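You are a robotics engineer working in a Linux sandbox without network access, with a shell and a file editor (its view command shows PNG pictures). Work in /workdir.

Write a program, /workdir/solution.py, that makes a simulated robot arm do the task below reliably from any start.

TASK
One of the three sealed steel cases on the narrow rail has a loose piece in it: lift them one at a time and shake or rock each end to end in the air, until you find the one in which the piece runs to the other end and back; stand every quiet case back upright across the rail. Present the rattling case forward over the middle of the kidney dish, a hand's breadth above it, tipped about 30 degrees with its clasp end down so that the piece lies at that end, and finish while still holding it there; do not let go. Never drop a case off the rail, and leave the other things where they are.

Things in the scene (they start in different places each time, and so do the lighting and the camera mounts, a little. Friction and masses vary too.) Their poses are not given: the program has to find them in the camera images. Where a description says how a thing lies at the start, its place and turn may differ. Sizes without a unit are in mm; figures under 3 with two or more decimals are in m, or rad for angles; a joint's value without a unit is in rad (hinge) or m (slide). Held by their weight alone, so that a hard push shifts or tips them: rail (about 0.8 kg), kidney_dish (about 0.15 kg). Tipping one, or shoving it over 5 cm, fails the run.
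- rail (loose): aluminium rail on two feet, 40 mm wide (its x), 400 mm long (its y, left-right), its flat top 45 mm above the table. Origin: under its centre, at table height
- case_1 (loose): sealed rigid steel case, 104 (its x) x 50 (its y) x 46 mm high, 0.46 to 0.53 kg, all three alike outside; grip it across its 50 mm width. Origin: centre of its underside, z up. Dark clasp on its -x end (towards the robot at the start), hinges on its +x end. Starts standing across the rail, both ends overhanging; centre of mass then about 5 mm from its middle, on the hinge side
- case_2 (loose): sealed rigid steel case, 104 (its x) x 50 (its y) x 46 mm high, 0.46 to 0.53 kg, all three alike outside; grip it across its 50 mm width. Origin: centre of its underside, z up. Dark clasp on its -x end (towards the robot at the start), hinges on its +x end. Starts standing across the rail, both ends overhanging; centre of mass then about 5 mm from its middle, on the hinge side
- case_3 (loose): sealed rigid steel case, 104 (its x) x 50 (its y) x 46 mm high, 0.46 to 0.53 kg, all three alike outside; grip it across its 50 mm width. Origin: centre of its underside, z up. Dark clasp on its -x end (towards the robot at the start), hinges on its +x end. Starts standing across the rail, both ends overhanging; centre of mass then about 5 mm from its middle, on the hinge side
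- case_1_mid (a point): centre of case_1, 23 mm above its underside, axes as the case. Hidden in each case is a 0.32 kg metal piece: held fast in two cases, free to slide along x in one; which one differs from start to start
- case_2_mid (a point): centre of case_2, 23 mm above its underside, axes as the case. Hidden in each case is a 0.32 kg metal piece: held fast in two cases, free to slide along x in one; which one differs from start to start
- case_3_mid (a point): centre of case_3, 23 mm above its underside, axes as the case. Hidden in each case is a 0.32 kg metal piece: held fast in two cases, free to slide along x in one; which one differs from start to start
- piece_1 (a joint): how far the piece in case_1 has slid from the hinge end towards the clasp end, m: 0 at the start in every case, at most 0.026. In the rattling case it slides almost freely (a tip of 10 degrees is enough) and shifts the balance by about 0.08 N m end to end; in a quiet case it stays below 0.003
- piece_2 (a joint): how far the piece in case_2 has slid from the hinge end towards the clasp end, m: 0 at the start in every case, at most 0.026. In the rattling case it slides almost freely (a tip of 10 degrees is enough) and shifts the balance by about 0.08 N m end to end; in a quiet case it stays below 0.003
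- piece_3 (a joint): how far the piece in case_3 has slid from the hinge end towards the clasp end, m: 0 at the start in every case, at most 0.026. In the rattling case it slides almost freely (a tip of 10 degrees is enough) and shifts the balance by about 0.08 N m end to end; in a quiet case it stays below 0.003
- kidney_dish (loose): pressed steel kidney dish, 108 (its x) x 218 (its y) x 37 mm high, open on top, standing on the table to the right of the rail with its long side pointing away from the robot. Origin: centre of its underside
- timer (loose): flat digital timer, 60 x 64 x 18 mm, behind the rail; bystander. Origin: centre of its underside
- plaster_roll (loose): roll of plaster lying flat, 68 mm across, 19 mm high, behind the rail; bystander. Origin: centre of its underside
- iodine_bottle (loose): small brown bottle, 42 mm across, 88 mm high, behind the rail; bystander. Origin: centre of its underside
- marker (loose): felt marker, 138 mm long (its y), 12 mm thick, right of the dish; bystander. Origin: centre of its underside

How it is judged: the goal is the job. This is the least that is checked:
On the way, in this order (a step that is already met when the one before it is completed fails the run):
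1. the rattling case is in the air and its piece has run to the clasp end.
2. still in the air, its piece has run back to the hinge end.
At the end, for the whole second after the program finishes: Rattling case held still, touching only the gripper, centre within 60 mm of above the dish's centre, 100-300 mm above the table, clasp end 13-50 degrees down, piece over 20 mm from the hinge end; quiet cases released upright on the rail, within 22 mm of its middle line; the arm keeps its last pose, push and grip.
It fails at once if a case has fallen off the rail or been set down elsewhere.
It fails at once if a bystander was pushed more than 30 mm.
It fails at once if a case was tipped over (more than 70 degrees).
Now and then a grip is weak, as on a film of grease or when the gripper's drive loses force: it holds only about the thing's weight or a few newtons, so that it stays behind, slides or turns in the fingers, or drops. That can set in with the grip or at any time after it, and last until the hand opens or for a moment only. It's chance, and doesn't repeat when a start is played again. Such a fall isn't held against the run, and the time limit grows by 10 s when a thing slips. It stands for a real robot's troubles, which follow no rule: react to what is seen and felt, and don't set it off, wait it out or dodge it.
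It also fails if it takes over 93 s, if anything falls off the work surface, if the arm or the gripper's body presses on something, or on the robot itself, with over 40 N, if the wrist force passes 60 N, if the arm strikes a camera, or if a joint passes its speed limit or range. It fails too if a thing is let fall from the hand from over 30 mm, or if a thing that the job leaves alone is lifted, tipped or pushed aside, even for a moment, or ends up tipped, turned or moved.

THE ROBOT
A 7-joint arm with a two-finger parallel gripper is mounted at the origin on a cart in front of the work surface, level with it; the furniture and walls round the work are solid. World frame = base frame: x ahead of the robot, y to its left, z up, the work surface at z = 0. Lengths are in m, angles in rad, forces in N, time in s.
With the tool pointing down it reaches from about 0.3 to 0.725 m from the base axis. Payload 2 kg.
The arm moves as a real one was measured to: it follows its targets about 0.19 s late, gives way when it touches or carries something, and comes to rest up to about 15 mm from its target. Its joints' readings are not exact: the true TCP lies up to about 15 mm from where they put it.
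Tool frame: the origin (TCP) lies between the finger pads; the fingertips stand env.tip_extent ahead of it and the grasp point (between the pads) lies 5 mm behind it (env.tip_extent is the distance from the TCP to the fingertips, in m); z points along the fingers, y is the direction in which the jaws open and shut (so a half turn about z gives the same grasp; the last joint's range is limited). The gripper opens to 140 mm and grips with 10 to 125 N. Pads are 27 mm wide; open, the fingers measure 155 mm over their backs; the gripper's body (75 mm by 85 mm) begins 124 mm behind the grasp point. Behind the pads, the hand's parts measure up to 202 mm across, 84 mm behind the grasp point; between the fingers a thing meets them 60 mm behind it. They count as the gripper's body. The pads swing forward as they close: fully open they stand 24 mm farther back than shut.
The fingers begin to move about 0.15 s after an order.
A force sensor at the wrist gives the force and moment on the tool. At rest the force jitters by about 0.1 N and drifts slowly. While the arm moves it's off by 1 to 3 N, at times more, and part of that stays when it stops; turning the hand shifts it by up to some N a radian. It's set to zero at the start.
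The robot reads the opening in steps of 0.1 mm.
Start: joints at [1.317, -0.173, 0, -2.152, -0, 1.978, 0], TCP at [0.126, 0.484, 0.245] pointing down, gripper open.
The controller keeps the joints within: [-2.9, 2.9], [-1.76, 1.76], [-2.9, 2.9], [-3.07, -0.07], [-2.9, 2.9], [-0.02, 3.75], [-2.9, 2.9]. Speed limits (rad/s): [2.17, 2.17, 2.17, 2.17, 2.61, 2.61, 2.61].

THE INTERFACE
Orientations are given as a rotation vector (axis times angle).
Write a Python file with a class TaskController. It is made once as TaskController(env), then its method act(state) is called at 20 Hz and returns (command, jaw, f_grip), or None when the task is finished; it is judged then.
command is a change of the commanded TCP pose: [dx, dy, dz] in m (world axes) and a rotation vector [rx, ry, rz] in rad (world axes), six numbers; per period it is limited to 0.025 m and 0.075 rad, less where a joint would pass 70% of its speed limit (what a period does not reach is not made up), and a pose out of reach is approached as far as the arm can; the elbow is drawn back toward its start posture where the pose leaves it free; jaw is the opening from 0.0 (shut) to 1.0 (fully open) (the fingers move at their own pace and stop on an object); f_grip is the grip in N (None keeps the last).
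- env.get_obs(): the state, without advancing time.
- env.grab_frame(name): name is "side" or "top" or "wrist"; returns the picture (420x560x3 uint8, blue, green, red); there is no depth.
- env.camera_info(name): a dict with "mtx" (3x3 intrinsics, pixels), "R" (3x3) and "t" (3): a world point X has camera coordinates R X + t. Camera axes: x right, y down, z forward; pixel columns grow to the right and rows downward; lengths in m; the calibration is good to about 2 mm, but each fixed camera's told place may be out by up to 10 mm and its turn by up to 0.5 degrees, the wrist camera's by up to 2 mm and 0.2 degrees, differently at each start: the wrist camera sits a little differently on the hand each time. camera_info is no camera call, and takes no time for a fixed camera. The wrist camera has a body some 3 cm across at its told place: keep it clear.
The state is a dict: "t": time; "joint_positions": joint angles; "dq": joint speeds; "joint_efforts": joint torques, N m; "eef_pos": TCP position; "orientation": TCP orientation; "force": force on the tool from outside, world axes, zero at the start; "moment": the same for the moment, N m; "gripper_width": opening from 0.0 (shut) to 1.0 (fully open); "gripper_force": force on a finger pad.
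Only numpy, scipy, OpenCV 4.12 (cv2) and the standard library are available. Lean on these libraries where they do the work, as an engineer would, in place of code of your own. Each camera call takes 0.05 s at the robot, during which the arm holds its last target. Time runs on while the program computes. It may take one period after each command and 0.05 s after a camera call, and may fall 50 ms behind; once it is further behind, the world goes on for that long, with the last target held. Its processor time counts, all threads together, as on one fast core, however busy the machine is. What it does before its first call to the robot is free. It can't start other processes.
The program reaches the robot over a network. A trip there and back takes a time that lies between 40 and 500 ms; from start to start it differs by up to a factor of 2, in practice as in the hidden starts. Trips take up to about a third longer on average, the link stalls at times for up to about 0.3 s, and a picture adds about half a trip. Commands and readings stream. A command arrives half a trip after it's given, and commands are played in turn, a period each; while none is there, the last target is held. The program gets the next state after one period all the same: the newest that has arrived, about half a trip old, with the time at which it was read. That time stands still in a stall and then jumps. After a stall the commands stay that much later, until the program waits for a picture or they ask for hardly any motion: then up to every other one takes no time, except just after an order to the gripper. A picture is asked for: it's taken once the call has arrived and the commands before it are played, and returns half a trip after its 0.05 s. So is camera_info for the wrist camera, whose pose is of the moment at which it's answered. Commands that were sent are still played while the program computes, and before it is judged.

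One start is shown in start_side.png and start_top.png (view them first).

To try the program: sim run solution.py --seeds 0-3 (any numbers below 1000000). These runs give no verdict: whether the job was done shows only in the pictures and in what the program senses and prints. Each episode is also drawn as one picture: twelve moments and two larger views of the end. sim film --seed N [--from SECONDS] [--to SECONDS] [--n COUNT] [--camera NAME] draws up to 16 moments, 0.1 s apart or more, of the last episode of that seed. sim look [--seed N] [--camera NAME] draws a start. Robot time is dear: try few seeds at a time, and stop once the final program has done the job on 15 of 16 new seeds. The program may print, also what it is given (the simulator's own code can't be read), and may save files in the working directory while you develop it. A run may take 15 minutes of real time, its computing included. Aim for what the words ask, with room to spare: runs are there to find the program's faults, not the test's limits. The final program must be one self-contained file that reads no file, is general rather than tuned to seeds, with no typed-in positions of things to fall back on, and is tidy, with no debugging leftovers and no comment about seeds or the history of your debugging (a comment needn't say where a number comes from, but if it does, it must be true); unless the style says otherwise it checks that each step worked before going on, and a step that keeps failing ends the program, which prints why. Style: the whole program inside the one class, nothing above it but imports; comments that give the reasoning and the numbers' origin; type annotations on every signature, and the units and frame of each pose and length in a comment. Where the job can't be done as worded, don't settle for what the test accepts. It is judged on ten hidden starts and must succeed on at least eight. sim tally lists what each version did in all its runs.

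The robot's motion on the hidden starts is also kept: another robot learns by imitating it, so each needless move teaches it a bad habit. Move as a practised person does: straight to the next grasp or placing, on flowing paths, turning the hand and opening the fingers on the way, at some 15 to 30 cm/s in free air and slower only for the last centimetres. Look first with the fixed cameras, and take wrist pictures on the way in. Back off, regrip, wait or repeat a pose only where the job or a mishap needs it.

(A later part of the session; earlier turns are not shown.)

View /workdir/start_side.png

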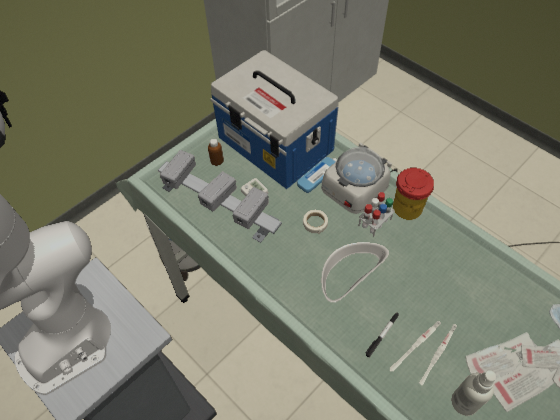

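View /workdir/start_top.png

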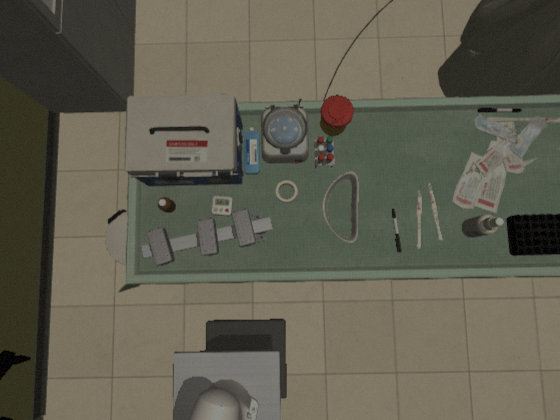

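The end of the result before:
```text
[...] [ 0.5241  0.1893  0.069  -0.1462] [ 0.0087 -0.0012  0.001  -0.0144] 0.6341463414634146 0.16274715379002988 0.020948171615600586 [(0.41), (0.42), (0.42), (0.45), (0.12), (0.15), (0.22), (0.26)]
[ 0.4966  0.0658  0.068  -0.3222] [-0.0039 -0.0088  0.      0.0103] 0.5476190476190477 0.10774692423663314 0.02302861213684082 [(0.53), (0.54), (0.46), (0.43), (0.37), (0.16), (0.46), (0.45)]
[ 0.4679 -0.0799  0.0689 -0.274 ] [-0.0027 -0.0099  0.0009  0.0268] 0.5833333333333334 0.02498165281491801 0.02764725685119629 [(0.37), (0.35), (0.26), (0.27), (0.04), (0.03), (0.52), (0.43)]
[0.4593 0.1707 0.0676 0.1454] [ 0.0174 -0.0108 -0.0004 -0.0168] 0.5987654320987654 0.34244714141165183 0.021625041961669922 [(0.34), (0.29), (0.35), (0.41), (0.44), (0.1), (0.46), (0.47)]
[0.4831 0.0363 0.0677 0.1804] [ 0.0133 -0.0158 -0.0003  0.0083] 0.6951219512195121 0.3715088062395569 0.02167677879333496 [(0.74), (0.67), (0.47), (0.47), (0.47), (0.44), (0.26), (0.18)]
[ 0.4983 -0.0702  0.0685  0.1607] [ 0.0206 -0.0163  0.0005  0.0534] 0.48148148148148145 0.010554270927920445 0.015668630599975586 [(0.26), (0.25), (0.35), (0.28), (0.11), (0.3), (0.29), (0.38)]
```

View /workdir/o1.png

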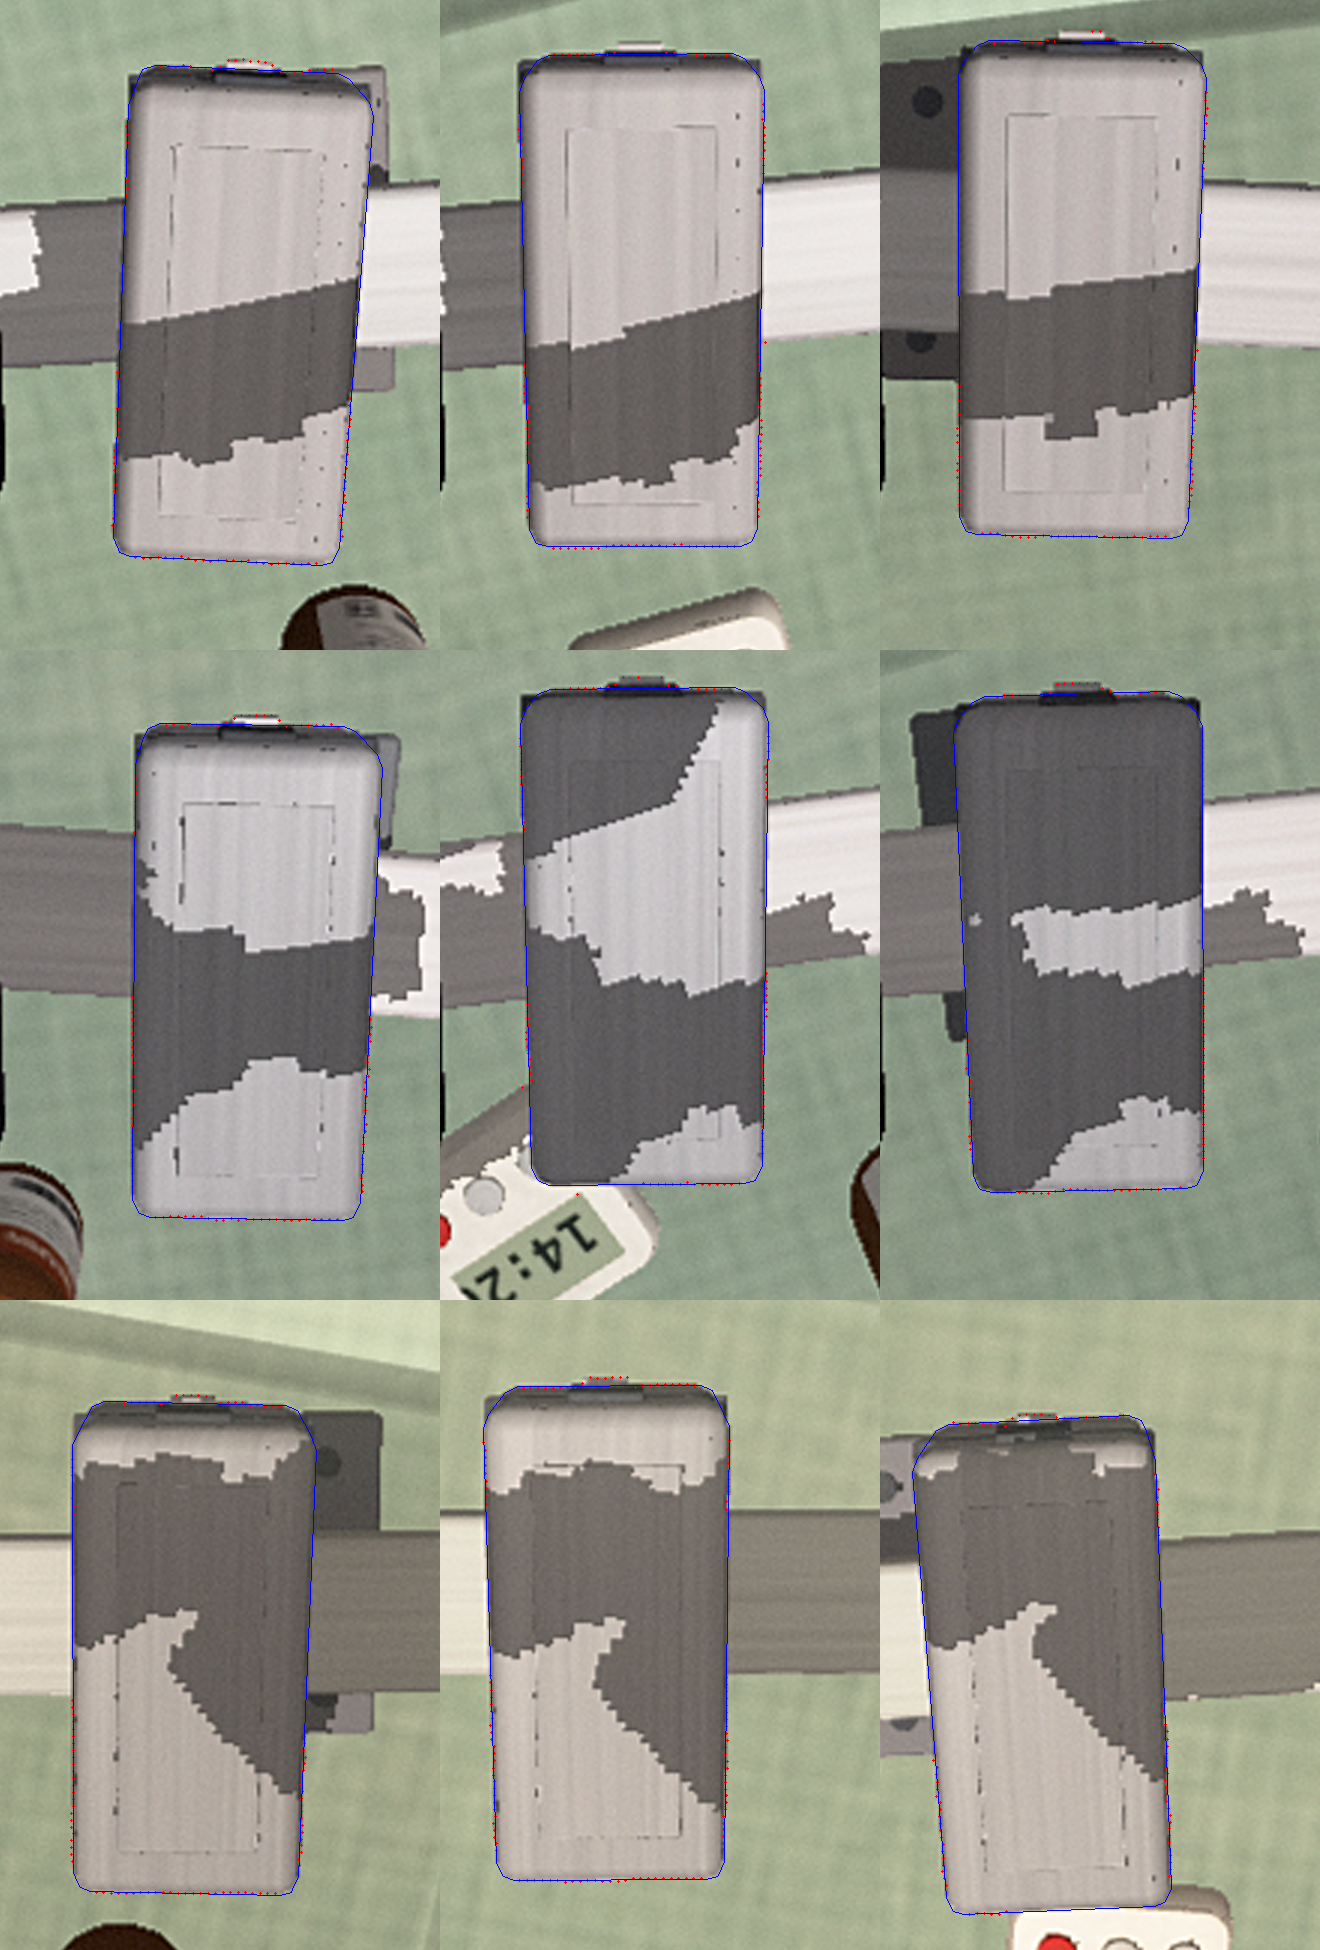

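```bash
cd /workdir; (echo "import itertools
from scipy.optimize import least_squares"; sed -n '/^def proj/,/^if __name/p' wf.py | head -n -1) >> base.txt; cat base.txt > probe2.py; cat >> probe2.py <<'E'
class TaskController(Base):
    name='rock'
    def meas(s):
        e=Ro.from_rotvec(s.st['orientation']).as_euler('ZYX'); return np.r_[s.st['eef_pos'],e[:2]]
    def run(s):
        k=s.survey(); s.jaw=.64; off=np.zeros(2)
        for i,(_,P,y) in enumerate(k):
            s.tag='go'
            yield from s.move([*(P[:2]+off),.15,y,0],2.6 if i==0 else 1)
            yield from s.wait(.4); im,cam=s.pic('wrist')
            x0=np.r_[P[:2]+off,.068,y]; G=green(im,cam,x0); x,q,_=fit(G,cam,coarse(G,cam,x0)); off=x[:2]-P[:2]; print(x,q)
            g=np.r_[x,0]; g[2]+=.002
            yield from s.move(g,.9); yield from s.wait(.5)
            print('err',s.meas()-g)
            yield from s.move(s.q+(g-s.meas()),.3); yield from s.wait(.5)
            print('err',s.meas()-g)
            s.tag='close'; s.jaw=0; yield from s.wait(1.); q0=s.q.copy(); m0=s.meas()
            s.tag='lift'; up=q0+[0,0,.055,0,0]
            yield from s.move(up,.8); yield from s.wait(.7)
            s.tag='rock'
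            for a,T in ((-.38,.9),(.38,1.5),(0,.9)):
                yield from s.move(up+[0,0,0,0,a],T); yield from s.wait(.5)
            s.pic('wrist'); s.tag='down'
            yield from s.move(q0+[0,0,.012,0,0],.7); yield from s.move(q0+[0,0,-.002,0,0],1.); yield from s.wait(.5)
            print('err',s.meas()-m0)
            s.tag='open'; s.jaw=.64; yield from s.wait(.7)
            yield from s.move(q0+[0,0,.07,0,0],.7)
E
sim run probe2.py --seeds 0-1; cat > pl.py <<'E'
import pickle,glob,cv2,numpy as np,sys
from scipy.spatial.transform import Rotation as Ro
def plot(t,series,W=1800,H=170):
    O=[]
    for name,ys in series:
        im=np.full((H,W,3),255,'u1'); lo,hi=min(np.min(y) for y in ys),max(np.max(y) for y in ys); hi+=1e-9
        X=lambda t_:(t_-t[0])/(t[-1]-t[0])*(W-1); Y=lambda y:(hi-y)/(hi-lo)*(H-8)+4
        for s in range(int(t[0])+1,int(t[-1])+1):
            cv2.line(im,(int(X(s)),0),(int(X(s)),H),(225,225,225)); 
            if s%2==0: cv2.putText(im,str(s),(int(X(s)),H-3),0,.35,(0,0,0))
        cv2.line(im,(0,int(Y(0))),(W,int(Y(0))),(190,190,190))
        for y,c in zip(ys,((0,0,220),(0,150,0),(220,0,0),(0,0,0))): cv2.polylines(im,[np.int32(np.c_[X(t),Y(y)])],False,c,1,cv2.LINE_AA)
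        cv2.putText(im,f'{name} {lo:.3f}..{hi:.3f}',(5,14),0,.5,(0,0,0)); im[-1]=0; O.append(im)
    return np.vstack(O)
def load(f):
    L=pickle.load(open(f,'rb'))['log']; A={k:np.array([l[0][k] for l in L]) for k in L[0][0]}
    A['q']=np.array([l[1] for l in L]); A['tag']=np.array([l[2] for l in L]); A['R']=Ro.from_rotvec(A['orientation']); A['e']=A['R'].as_euler('ZYX')
    A['F']=A['R'].inv().apply(A['force']); A['M']=A['R'].inv().apply(A['moment']); return A
if __name__=='__main__':
  O=[]
  for f in sys.argv[1:]:
    A=load(f)
    O.append(plot(A['t'],[('pitch',[A['e'][:,1],A['q'][:,4]]),('z',[A['eef_pos'][:,2],A['q'][:,2]]),('force',A['force'].T),('Mtool',A['M'].T),('grip',[A['gripper_force'],A['gripper_width']*140])]))
  cv2.imwrite('o1.png',np.vstack(O))
E
python3 pl.py e/rock*
```

View /workdir/o1.png

```text
seed 0: ran (49.43 s, 0.05 s of it while the program computed)
  peaks (forces smoothed over 0.04 s; joint_speed as a share of its limit): {'wrist_N': 9.14, 'joint_speed': 0.49}
  printed:
    14203 [(np.float32(1.7898905), array([0.51878604, 0.19595578, 0.091     ]), np.float64(-0.14835298641951802)), (np.float32(1.7900048), array([0.49811517, 0.07316314, 0.091     ]), np.float64(-0.32288591161895097)), (np.float32(1.8285285), array([ 0.46784287, -0.07006118,  0.091     ]), np.float64(-0.2879793265790644))]
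    [ 0.52410373  0.18908252  0.06902346 -0.15016055] 0.6341463414634146
    err [-0.00026373 -0.00510736 -0.00113969 -0.00444693  0.00535733]
    err [-0.00131098  0.00268588 -0.00144596  0.00517388  0.00570713]
    err [-0.0034709   0.00270249  0.00025795  0.00928128  0.01329835]
    [ 0.4962812   0.06708889  0.06767643 -0.3175674 ] 0.5555555555555556
    err [-0.00119651  0.00019675 -0.00081324 -0.01223199  0.01412315]
    err [ 0.00249443  0.00227316  0.00015231 -0.00466094  0.00408586]
    err [-0.00510579 -0.00083173  0.00014082  0.02121653  0.00846762]
    [ 0.46815508 -0.07864569  0.06812415 -0.27294238] 0.5847953216374269
    err [-0.00169591 -0.00070171 -0.00096039 -0.00867666  0.01390617]
    err [ 2.70956328e-03  4.75843764e-05  1.15135903e-04 -7.45018208e-04
      1.53579114e-03]
    err [-0.00388142  0.00177968  0.00031704  0.01036994  0.00629387]
seed 1: ran (48.93 s, 0.05 s of it while the program computed)
  peaks (forces smoothed over 0.04 s; joint_speed as a share of its limit): {'wrist_N': 7.1, 'joint_speed': 0.49}
  printed:
    14428 [(np.float32(1.697319), array([0.44507196, 0.1878101 , 0.091     ]), np.float64(0.14835298641951802)), (np.float32(1.7670946), array([0.46559867, 0.05330422, 0.091     ]), np.float64(0.1832595714594046)), (np.float32(1.7168342), array([ 0.48271062, -0.05132092,  0.091     ]), np.float64(0.11344640137963143))]
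    [0.4597813  0.17079501 0.06712926 0.1463524 ] 0.5962732919254659
    err [-0.00076684 -0.00501811 -0.00096337 -0.00523683  0.01066007]
    err [ 0.0004706   0.00137347 -0.00026227  0.00517904  0.00139217]
    err [-0.00248365  0.0013034   0.00049982  0.00646273  0.00974813]
    [0.48236053 0.03734491 0.06753528 0.18357851] 0.695906432748538
    err [-0.00142589 -0.00136587 -0.00093431 -0.0097444   0.01533057]
    err [3.12758317e-03 6.46955111e-06 2.22226630e-04 3.14328484e-04
     1.65082391e-03]
    err [-4.02987034e-03 -7.68341941e-04  2.29212331e-05  9.19271274e-03
      3.77345951e-03]
    [ 0.49805714 -0.06908534  0.0682372   0.16536765] 0.44047619047619047
    err [-0.00131489 -0.00269471 -0.0008397  -0.00630481  0.01853953]
    err [ 0.00359161 -0.00074174 -0.00044593  0.00109045  0.00257558]
    err [-4.95222820e-03  9.50918254e-04  4.19913710e-05  1.47048432e-03
      3.28188902e-03]
seed 0 drawn, picture: /workdir/pics/film_15_0.png
seed 1 drawn, picture: /workdir/pics/film_15_1.png
2 run
```

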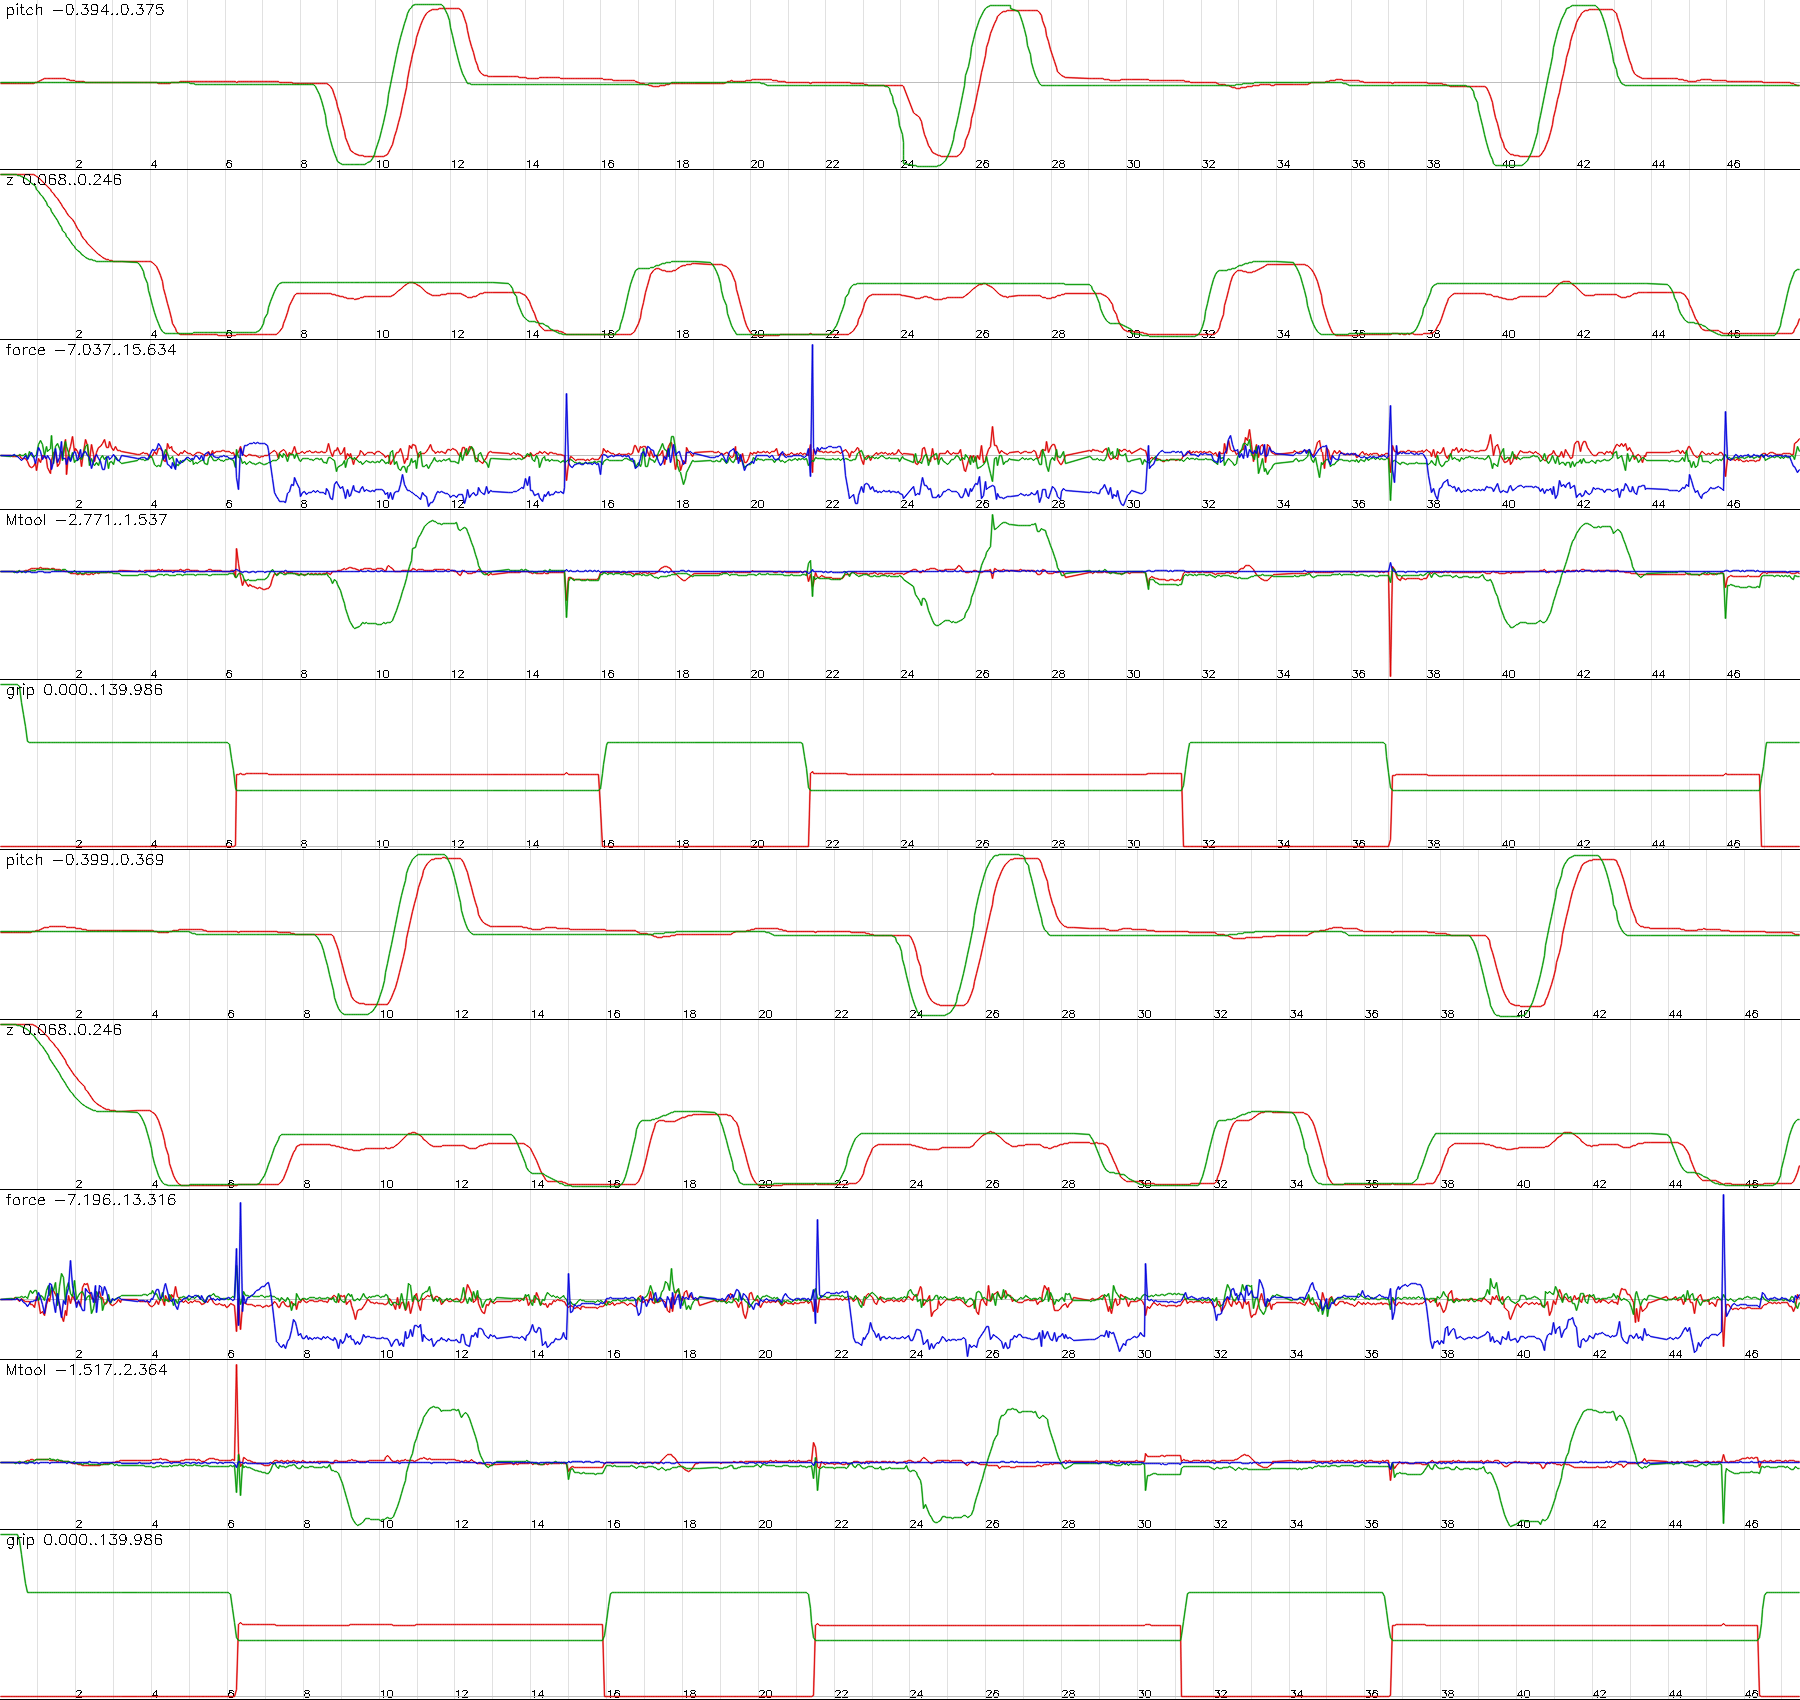

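```bash
cd /workdir; cat > an.py <<'E'
from pl import *
from scipy.interpolate import CubicSpline
np.set_printoptions(precision=3,suppress=True,linewidth=200)
O=[]
for f in sorted(glob.glob('e/rock*')):
    A=load(f); _,u=np.unique(A['t'],return_index=True)
    A={k:v[u] for k,v in A.items()}
    t=A['t']; g=A['R'].inv().apply([0,0,-1.])
    acc=np.gradient(np.gradient(A['eef_pos'],t,axis=0),t,axis=0); acc=A['R'].inv().apply(acc)
    al=np.gradient(np.gradient(A['e'][:,1],t),t)
    m=(A['tag']=='rock'); idx=np.nonzero(m)[0]; segs=np.split(idx,np.nonzero(np.diff(idx)>1)[0]+1); row=[]
    e=A['gripper_force']<1; X=np.c_[np.ones(len(t)),g[:,0],acc[:,0],al]
    print('empty',np.linalg.lstsq(X[e],A['M'][e,1],rcond=None)[0])
    for s in segs:
        s=np.arange(s[0]-8,s[-1]+3)
        c=np.linalg.lstsq(X[s],A['M'][s,1],rcond=None)[0]; r=A['M'][s,1]-X[s]@c; print(c,r.std())
        c2=np.linalg.lstsq(X[s,:2],A['M'][s,1],rcond=None)[0]
        row.append(plot(t[s],[('pitch',[A['e'][s,1]]),('res static',[np.clip(A['M'][s,1]-X[s,:2]@c2,-.25,.25),.08+0*r]),('res dyn',[np.clip(r,-.2,.2),.08+0*r]),('F',A['F'][s].T)],W=600,H=200))
    O.append(np.hstack(row))
cv2.imwrite('o1.png',np.vstack(O))
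E
python3 an.py
```

View /workdir/o1.png

```text
empty [-0.088  2.823 -0.309 -0.032]
[-0.063  3.891 -0.429 -0.028] 0.026235264104144243
[-0.035  3.754 -0.38  -0.03 ] 0.0761492292202029
[-0.085  3.735 -0.431 -0.033] 0.014845559786604644
empty [-0.091  2.665 -0.396 -0.048]
[-0.063  3.842 -0.446 -0.034] 0.0150745136941022
[-0.055  3.685 -0.438 -0.037] 0.04015014778211394
[-0.083  3.857 -0.448 -0.03 ] 0.01744623336027379
```

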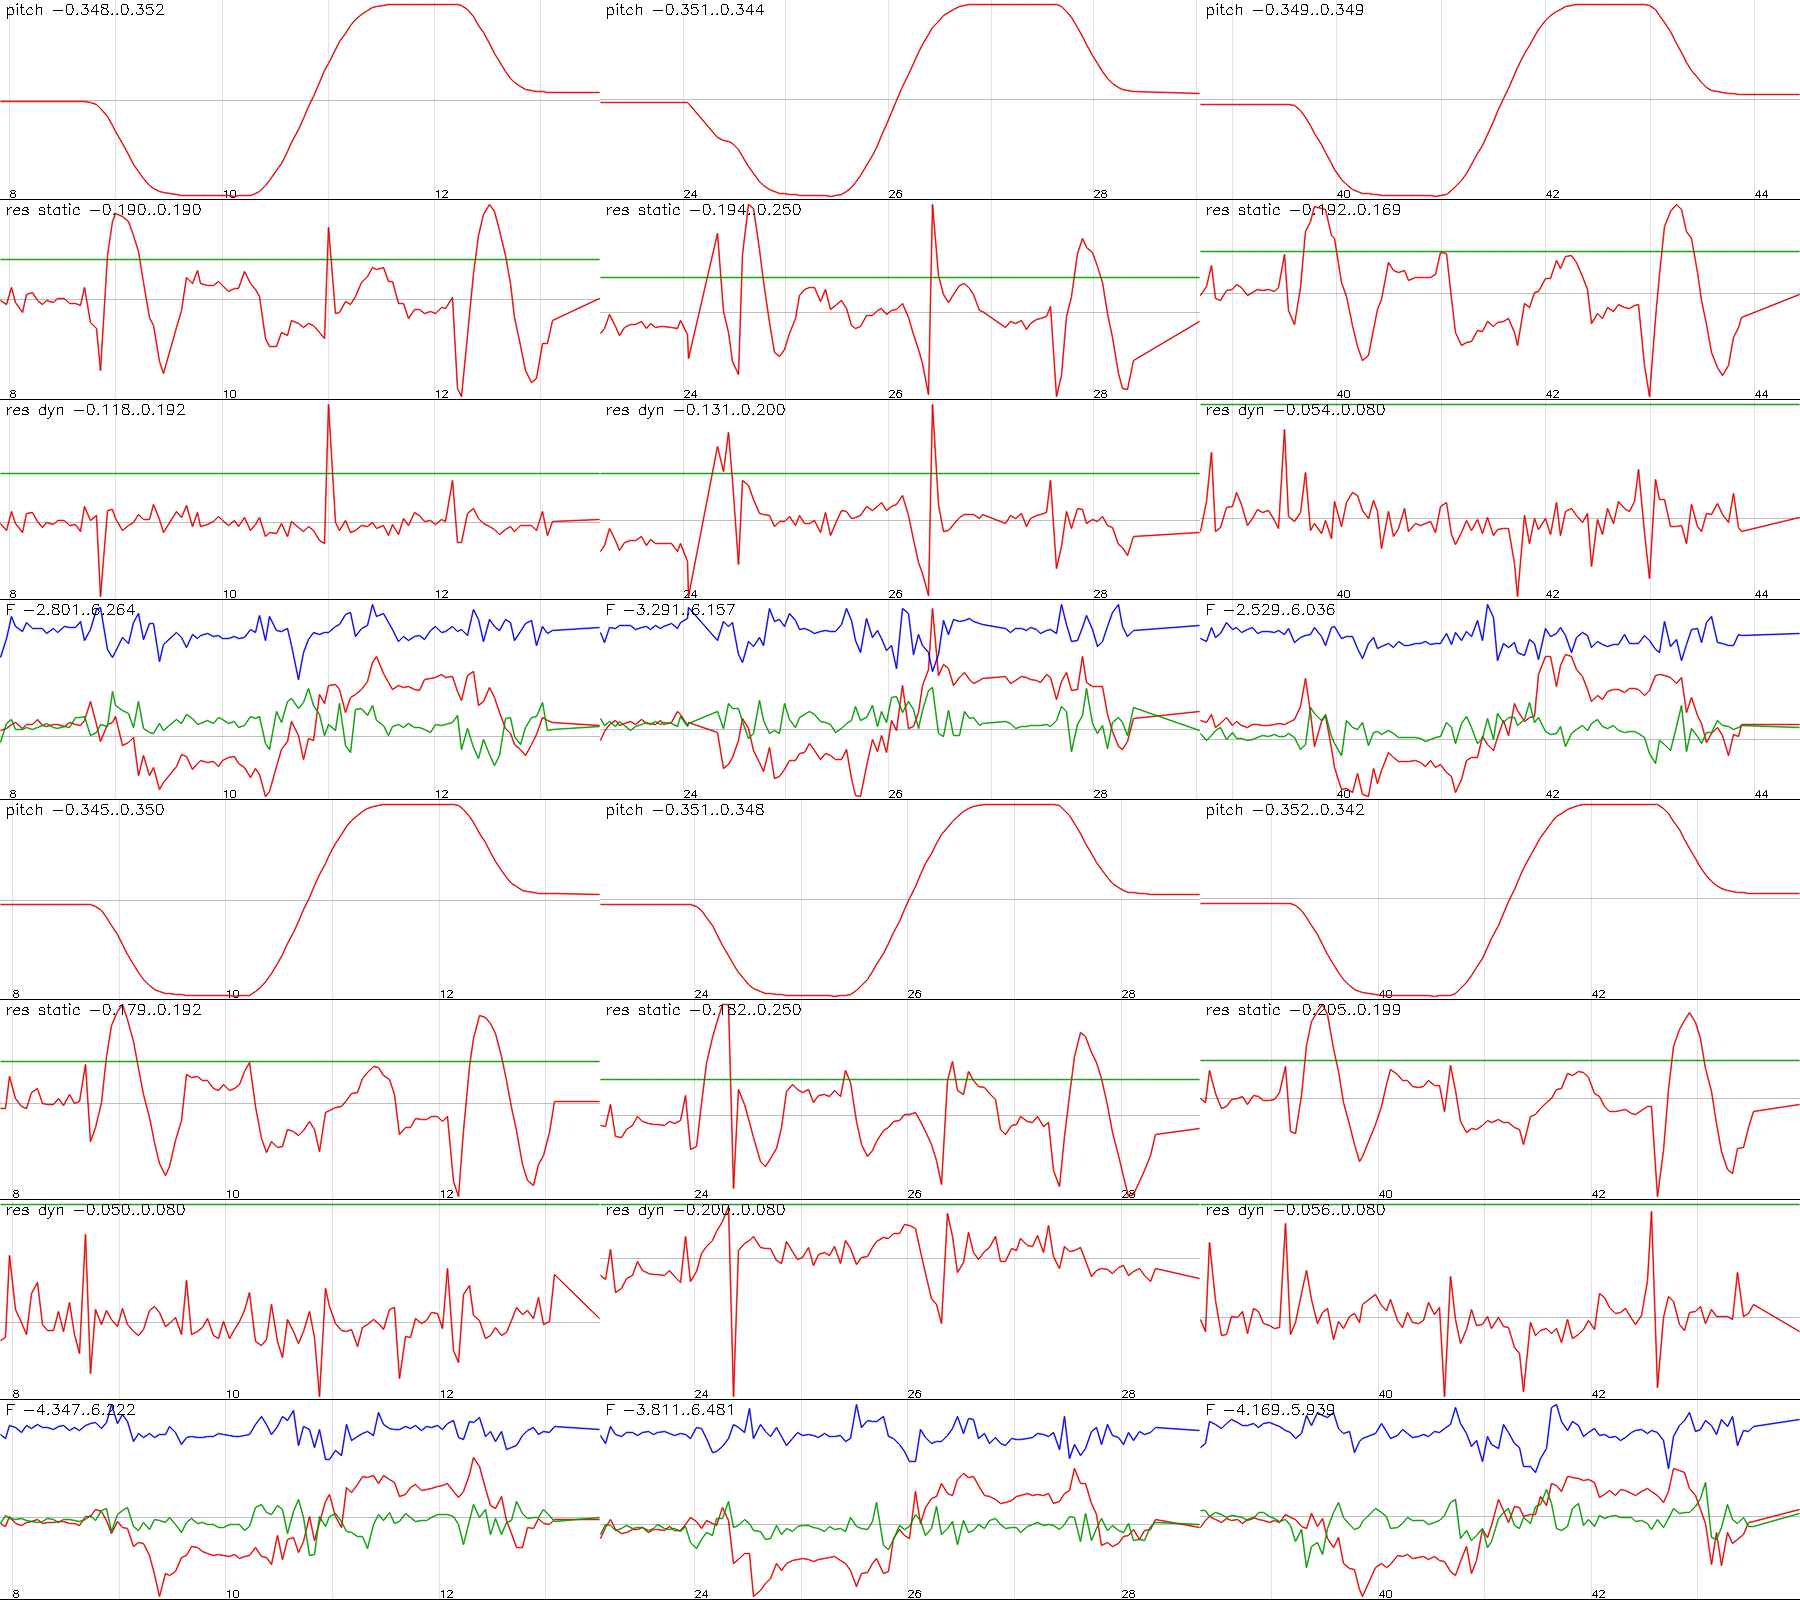

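```bash
cd /workdir; cat > an2.py <<'E'
from pl import *
from scipy.optimize import least_squares
np.set_printoptions(precision=3,suppress=True,linewidth=200)
O=[]
for f in sorted(glob.glob('e/rock*')):
    A=load(f); _,u=np.unique(A['t'],return_index=True)
    A={k:v[u] for k,v in A.items()}
    t=A['t']; g=A['R'].inv().apply([0,0,-1.]); p=A['e'][:,1]
    acc=np.gradient(np.gradient(A['eef_pos'],t,axis=0),t,axis=0); acc=A['R'].inv().apply(acc)
    al=np.gradient(np.gradient(p,t),t)
    m=(A['tag']=='rock'); idx=np.nonzero(m)[0]; segs=np.split(idx,np.nonzero(np.diff(idx)>1)[0]+1); row=[]
    for s in segs:
        s=np.arange(s[0]-8,s[-1]-8); i0=s[p[s].argmin()]; i1=s[p[s].argmax()]
        a=(s<i0)&(p[s]>-.04); b=(s<i1)&((p[s]<-.31)|(s>i0)&(p[s]<.03)); c=(s>i0)&(p[s]>.31)|(s>i1)
        k=a|b|c; X=np.c_[a,b,c,g[s,0],acc[s,0],al[s]][k]; y=A['M'][s,1][k]
        w=least_squares(lambda w:X@w-y,np.linalg.lstsq(X,y,rcond=None)[0],loss='soft_l1',f_scale=.01).x
        print(w[1]-w[0],w[1]-w[2],w[3:],np.median(abs(X@w-y)),k.sum())
    D=pickle.load(open(f,'rb')); O.append(np.hstack([p[1] for p in D['pics'] if p[5]=='rock']))
cv2.imwrite('o1.png',np.vstack(O))
D=pickle.load(open(glob.glob('d/s1_*')[0],'rb'))
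def ray(c,uv): return -c['R'].T@c['t'], c['R'].T@np.linalg.inv(c['mtx'])@np.r_[uv,1]
cv2.imwrite('o2.png',np.hstack([cv2.resize(D['top'][0][80:220,100:280],None,fx=5,fy=5),cv2.resize(D['side'][0][30:170,180:360],None,fx=5,fy=5)]))
E
python3 an2.py
```

View /workdir/o1.png

View /workdir/o2.png

View /workdir/pics/film_15_0.png

```text
-0.010554740347155867 -0.02301299808228316 [ 3.854 -0.412 -0.029] 0.006228532062952263 77
0.06995420621202791 0.06070660305434541 [ 3.86  -0.43  -0.023] 0.005480780059427759 70
-0.012705245144007074 -0.01900819015048469 [ 3.717 -0.418 -0.032] 0.006358608395648169 77
-0.0020629903927952137 -0.0006896807596922655 [ 3.843 -0.445 -0.035] 0.007645027066868121 77
0.07269357505946894 0.08111822468825479 [ 3.815 -0.439 -0.036] 0.00653585330133985 77
-0.007535123969222415 -0.022975336165337062 [ 3.826 -0.434 -0.029] 0.00505239905158672 75
```

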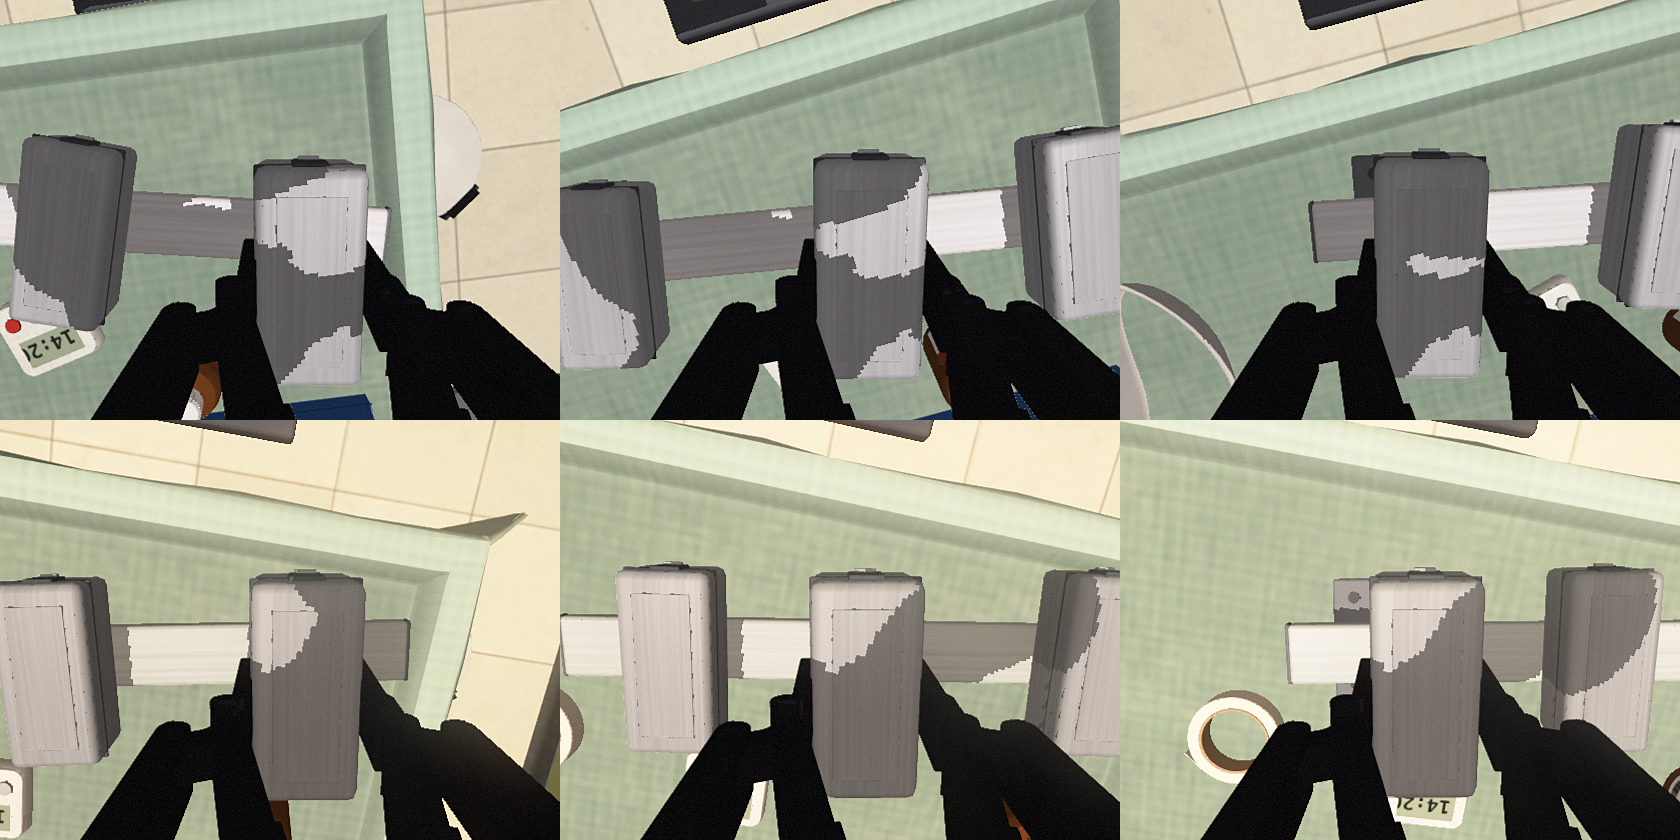

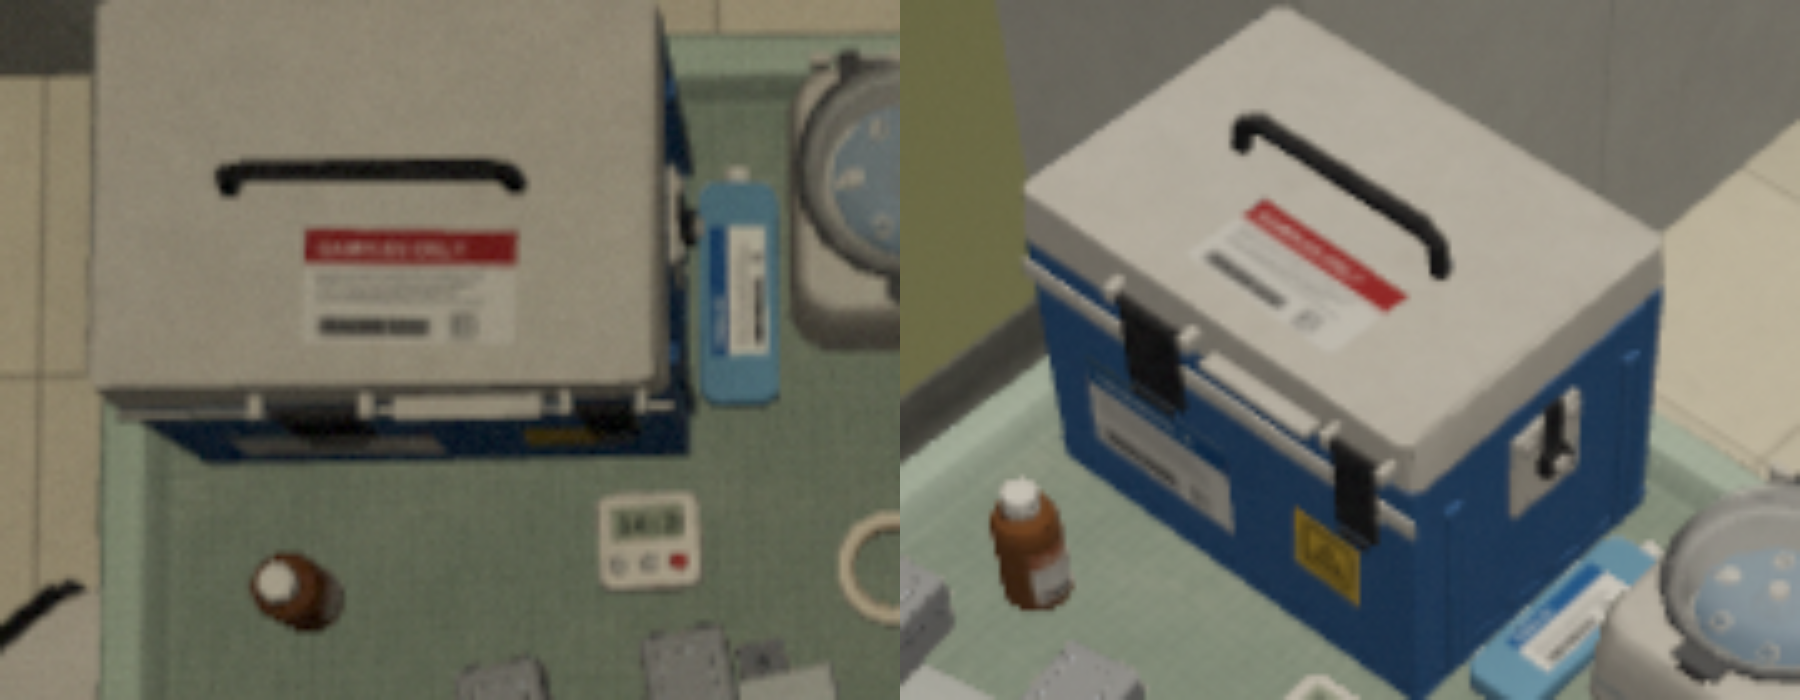

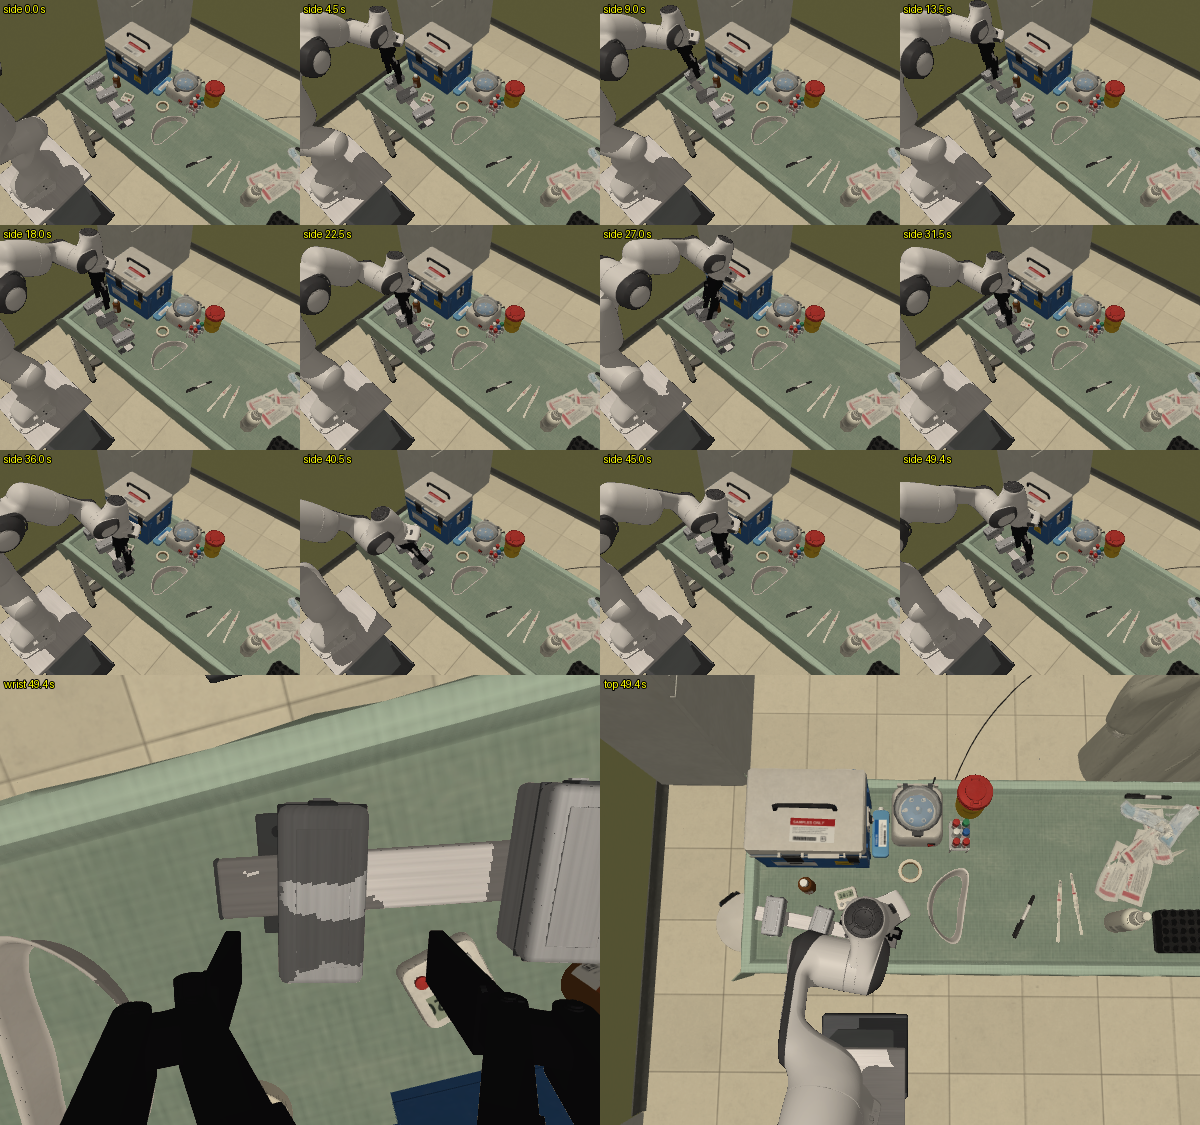

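```bash
cd /workdir; python3 - <<'E'
import pickle,glob,numpy as np,cv2
D=pickle.load(open(glob.glob('d/s1_*')[0],'rb'))
P=[D[c][1]['mtx']@np.c_[D[c][1]['R'],D[c][1]['t']] for c in ('top','side')]
for a,b in (((231,156.4),(281.6,119)),((120,157),(205.5,67)),((237.5,170.5),(284,169))):
    X=cv2.triangulatePoints(*P,np.array(a,float),np.array(b,float)); print((X[:3]/X[3]).ravel())
E
```

```text
[ 0.66204002 -0.04761769  0.20698048]
[0.6664971  0.24305759 0.2059205 ]
[ 0.66675398 -0.0474401  -0.01237315]
```

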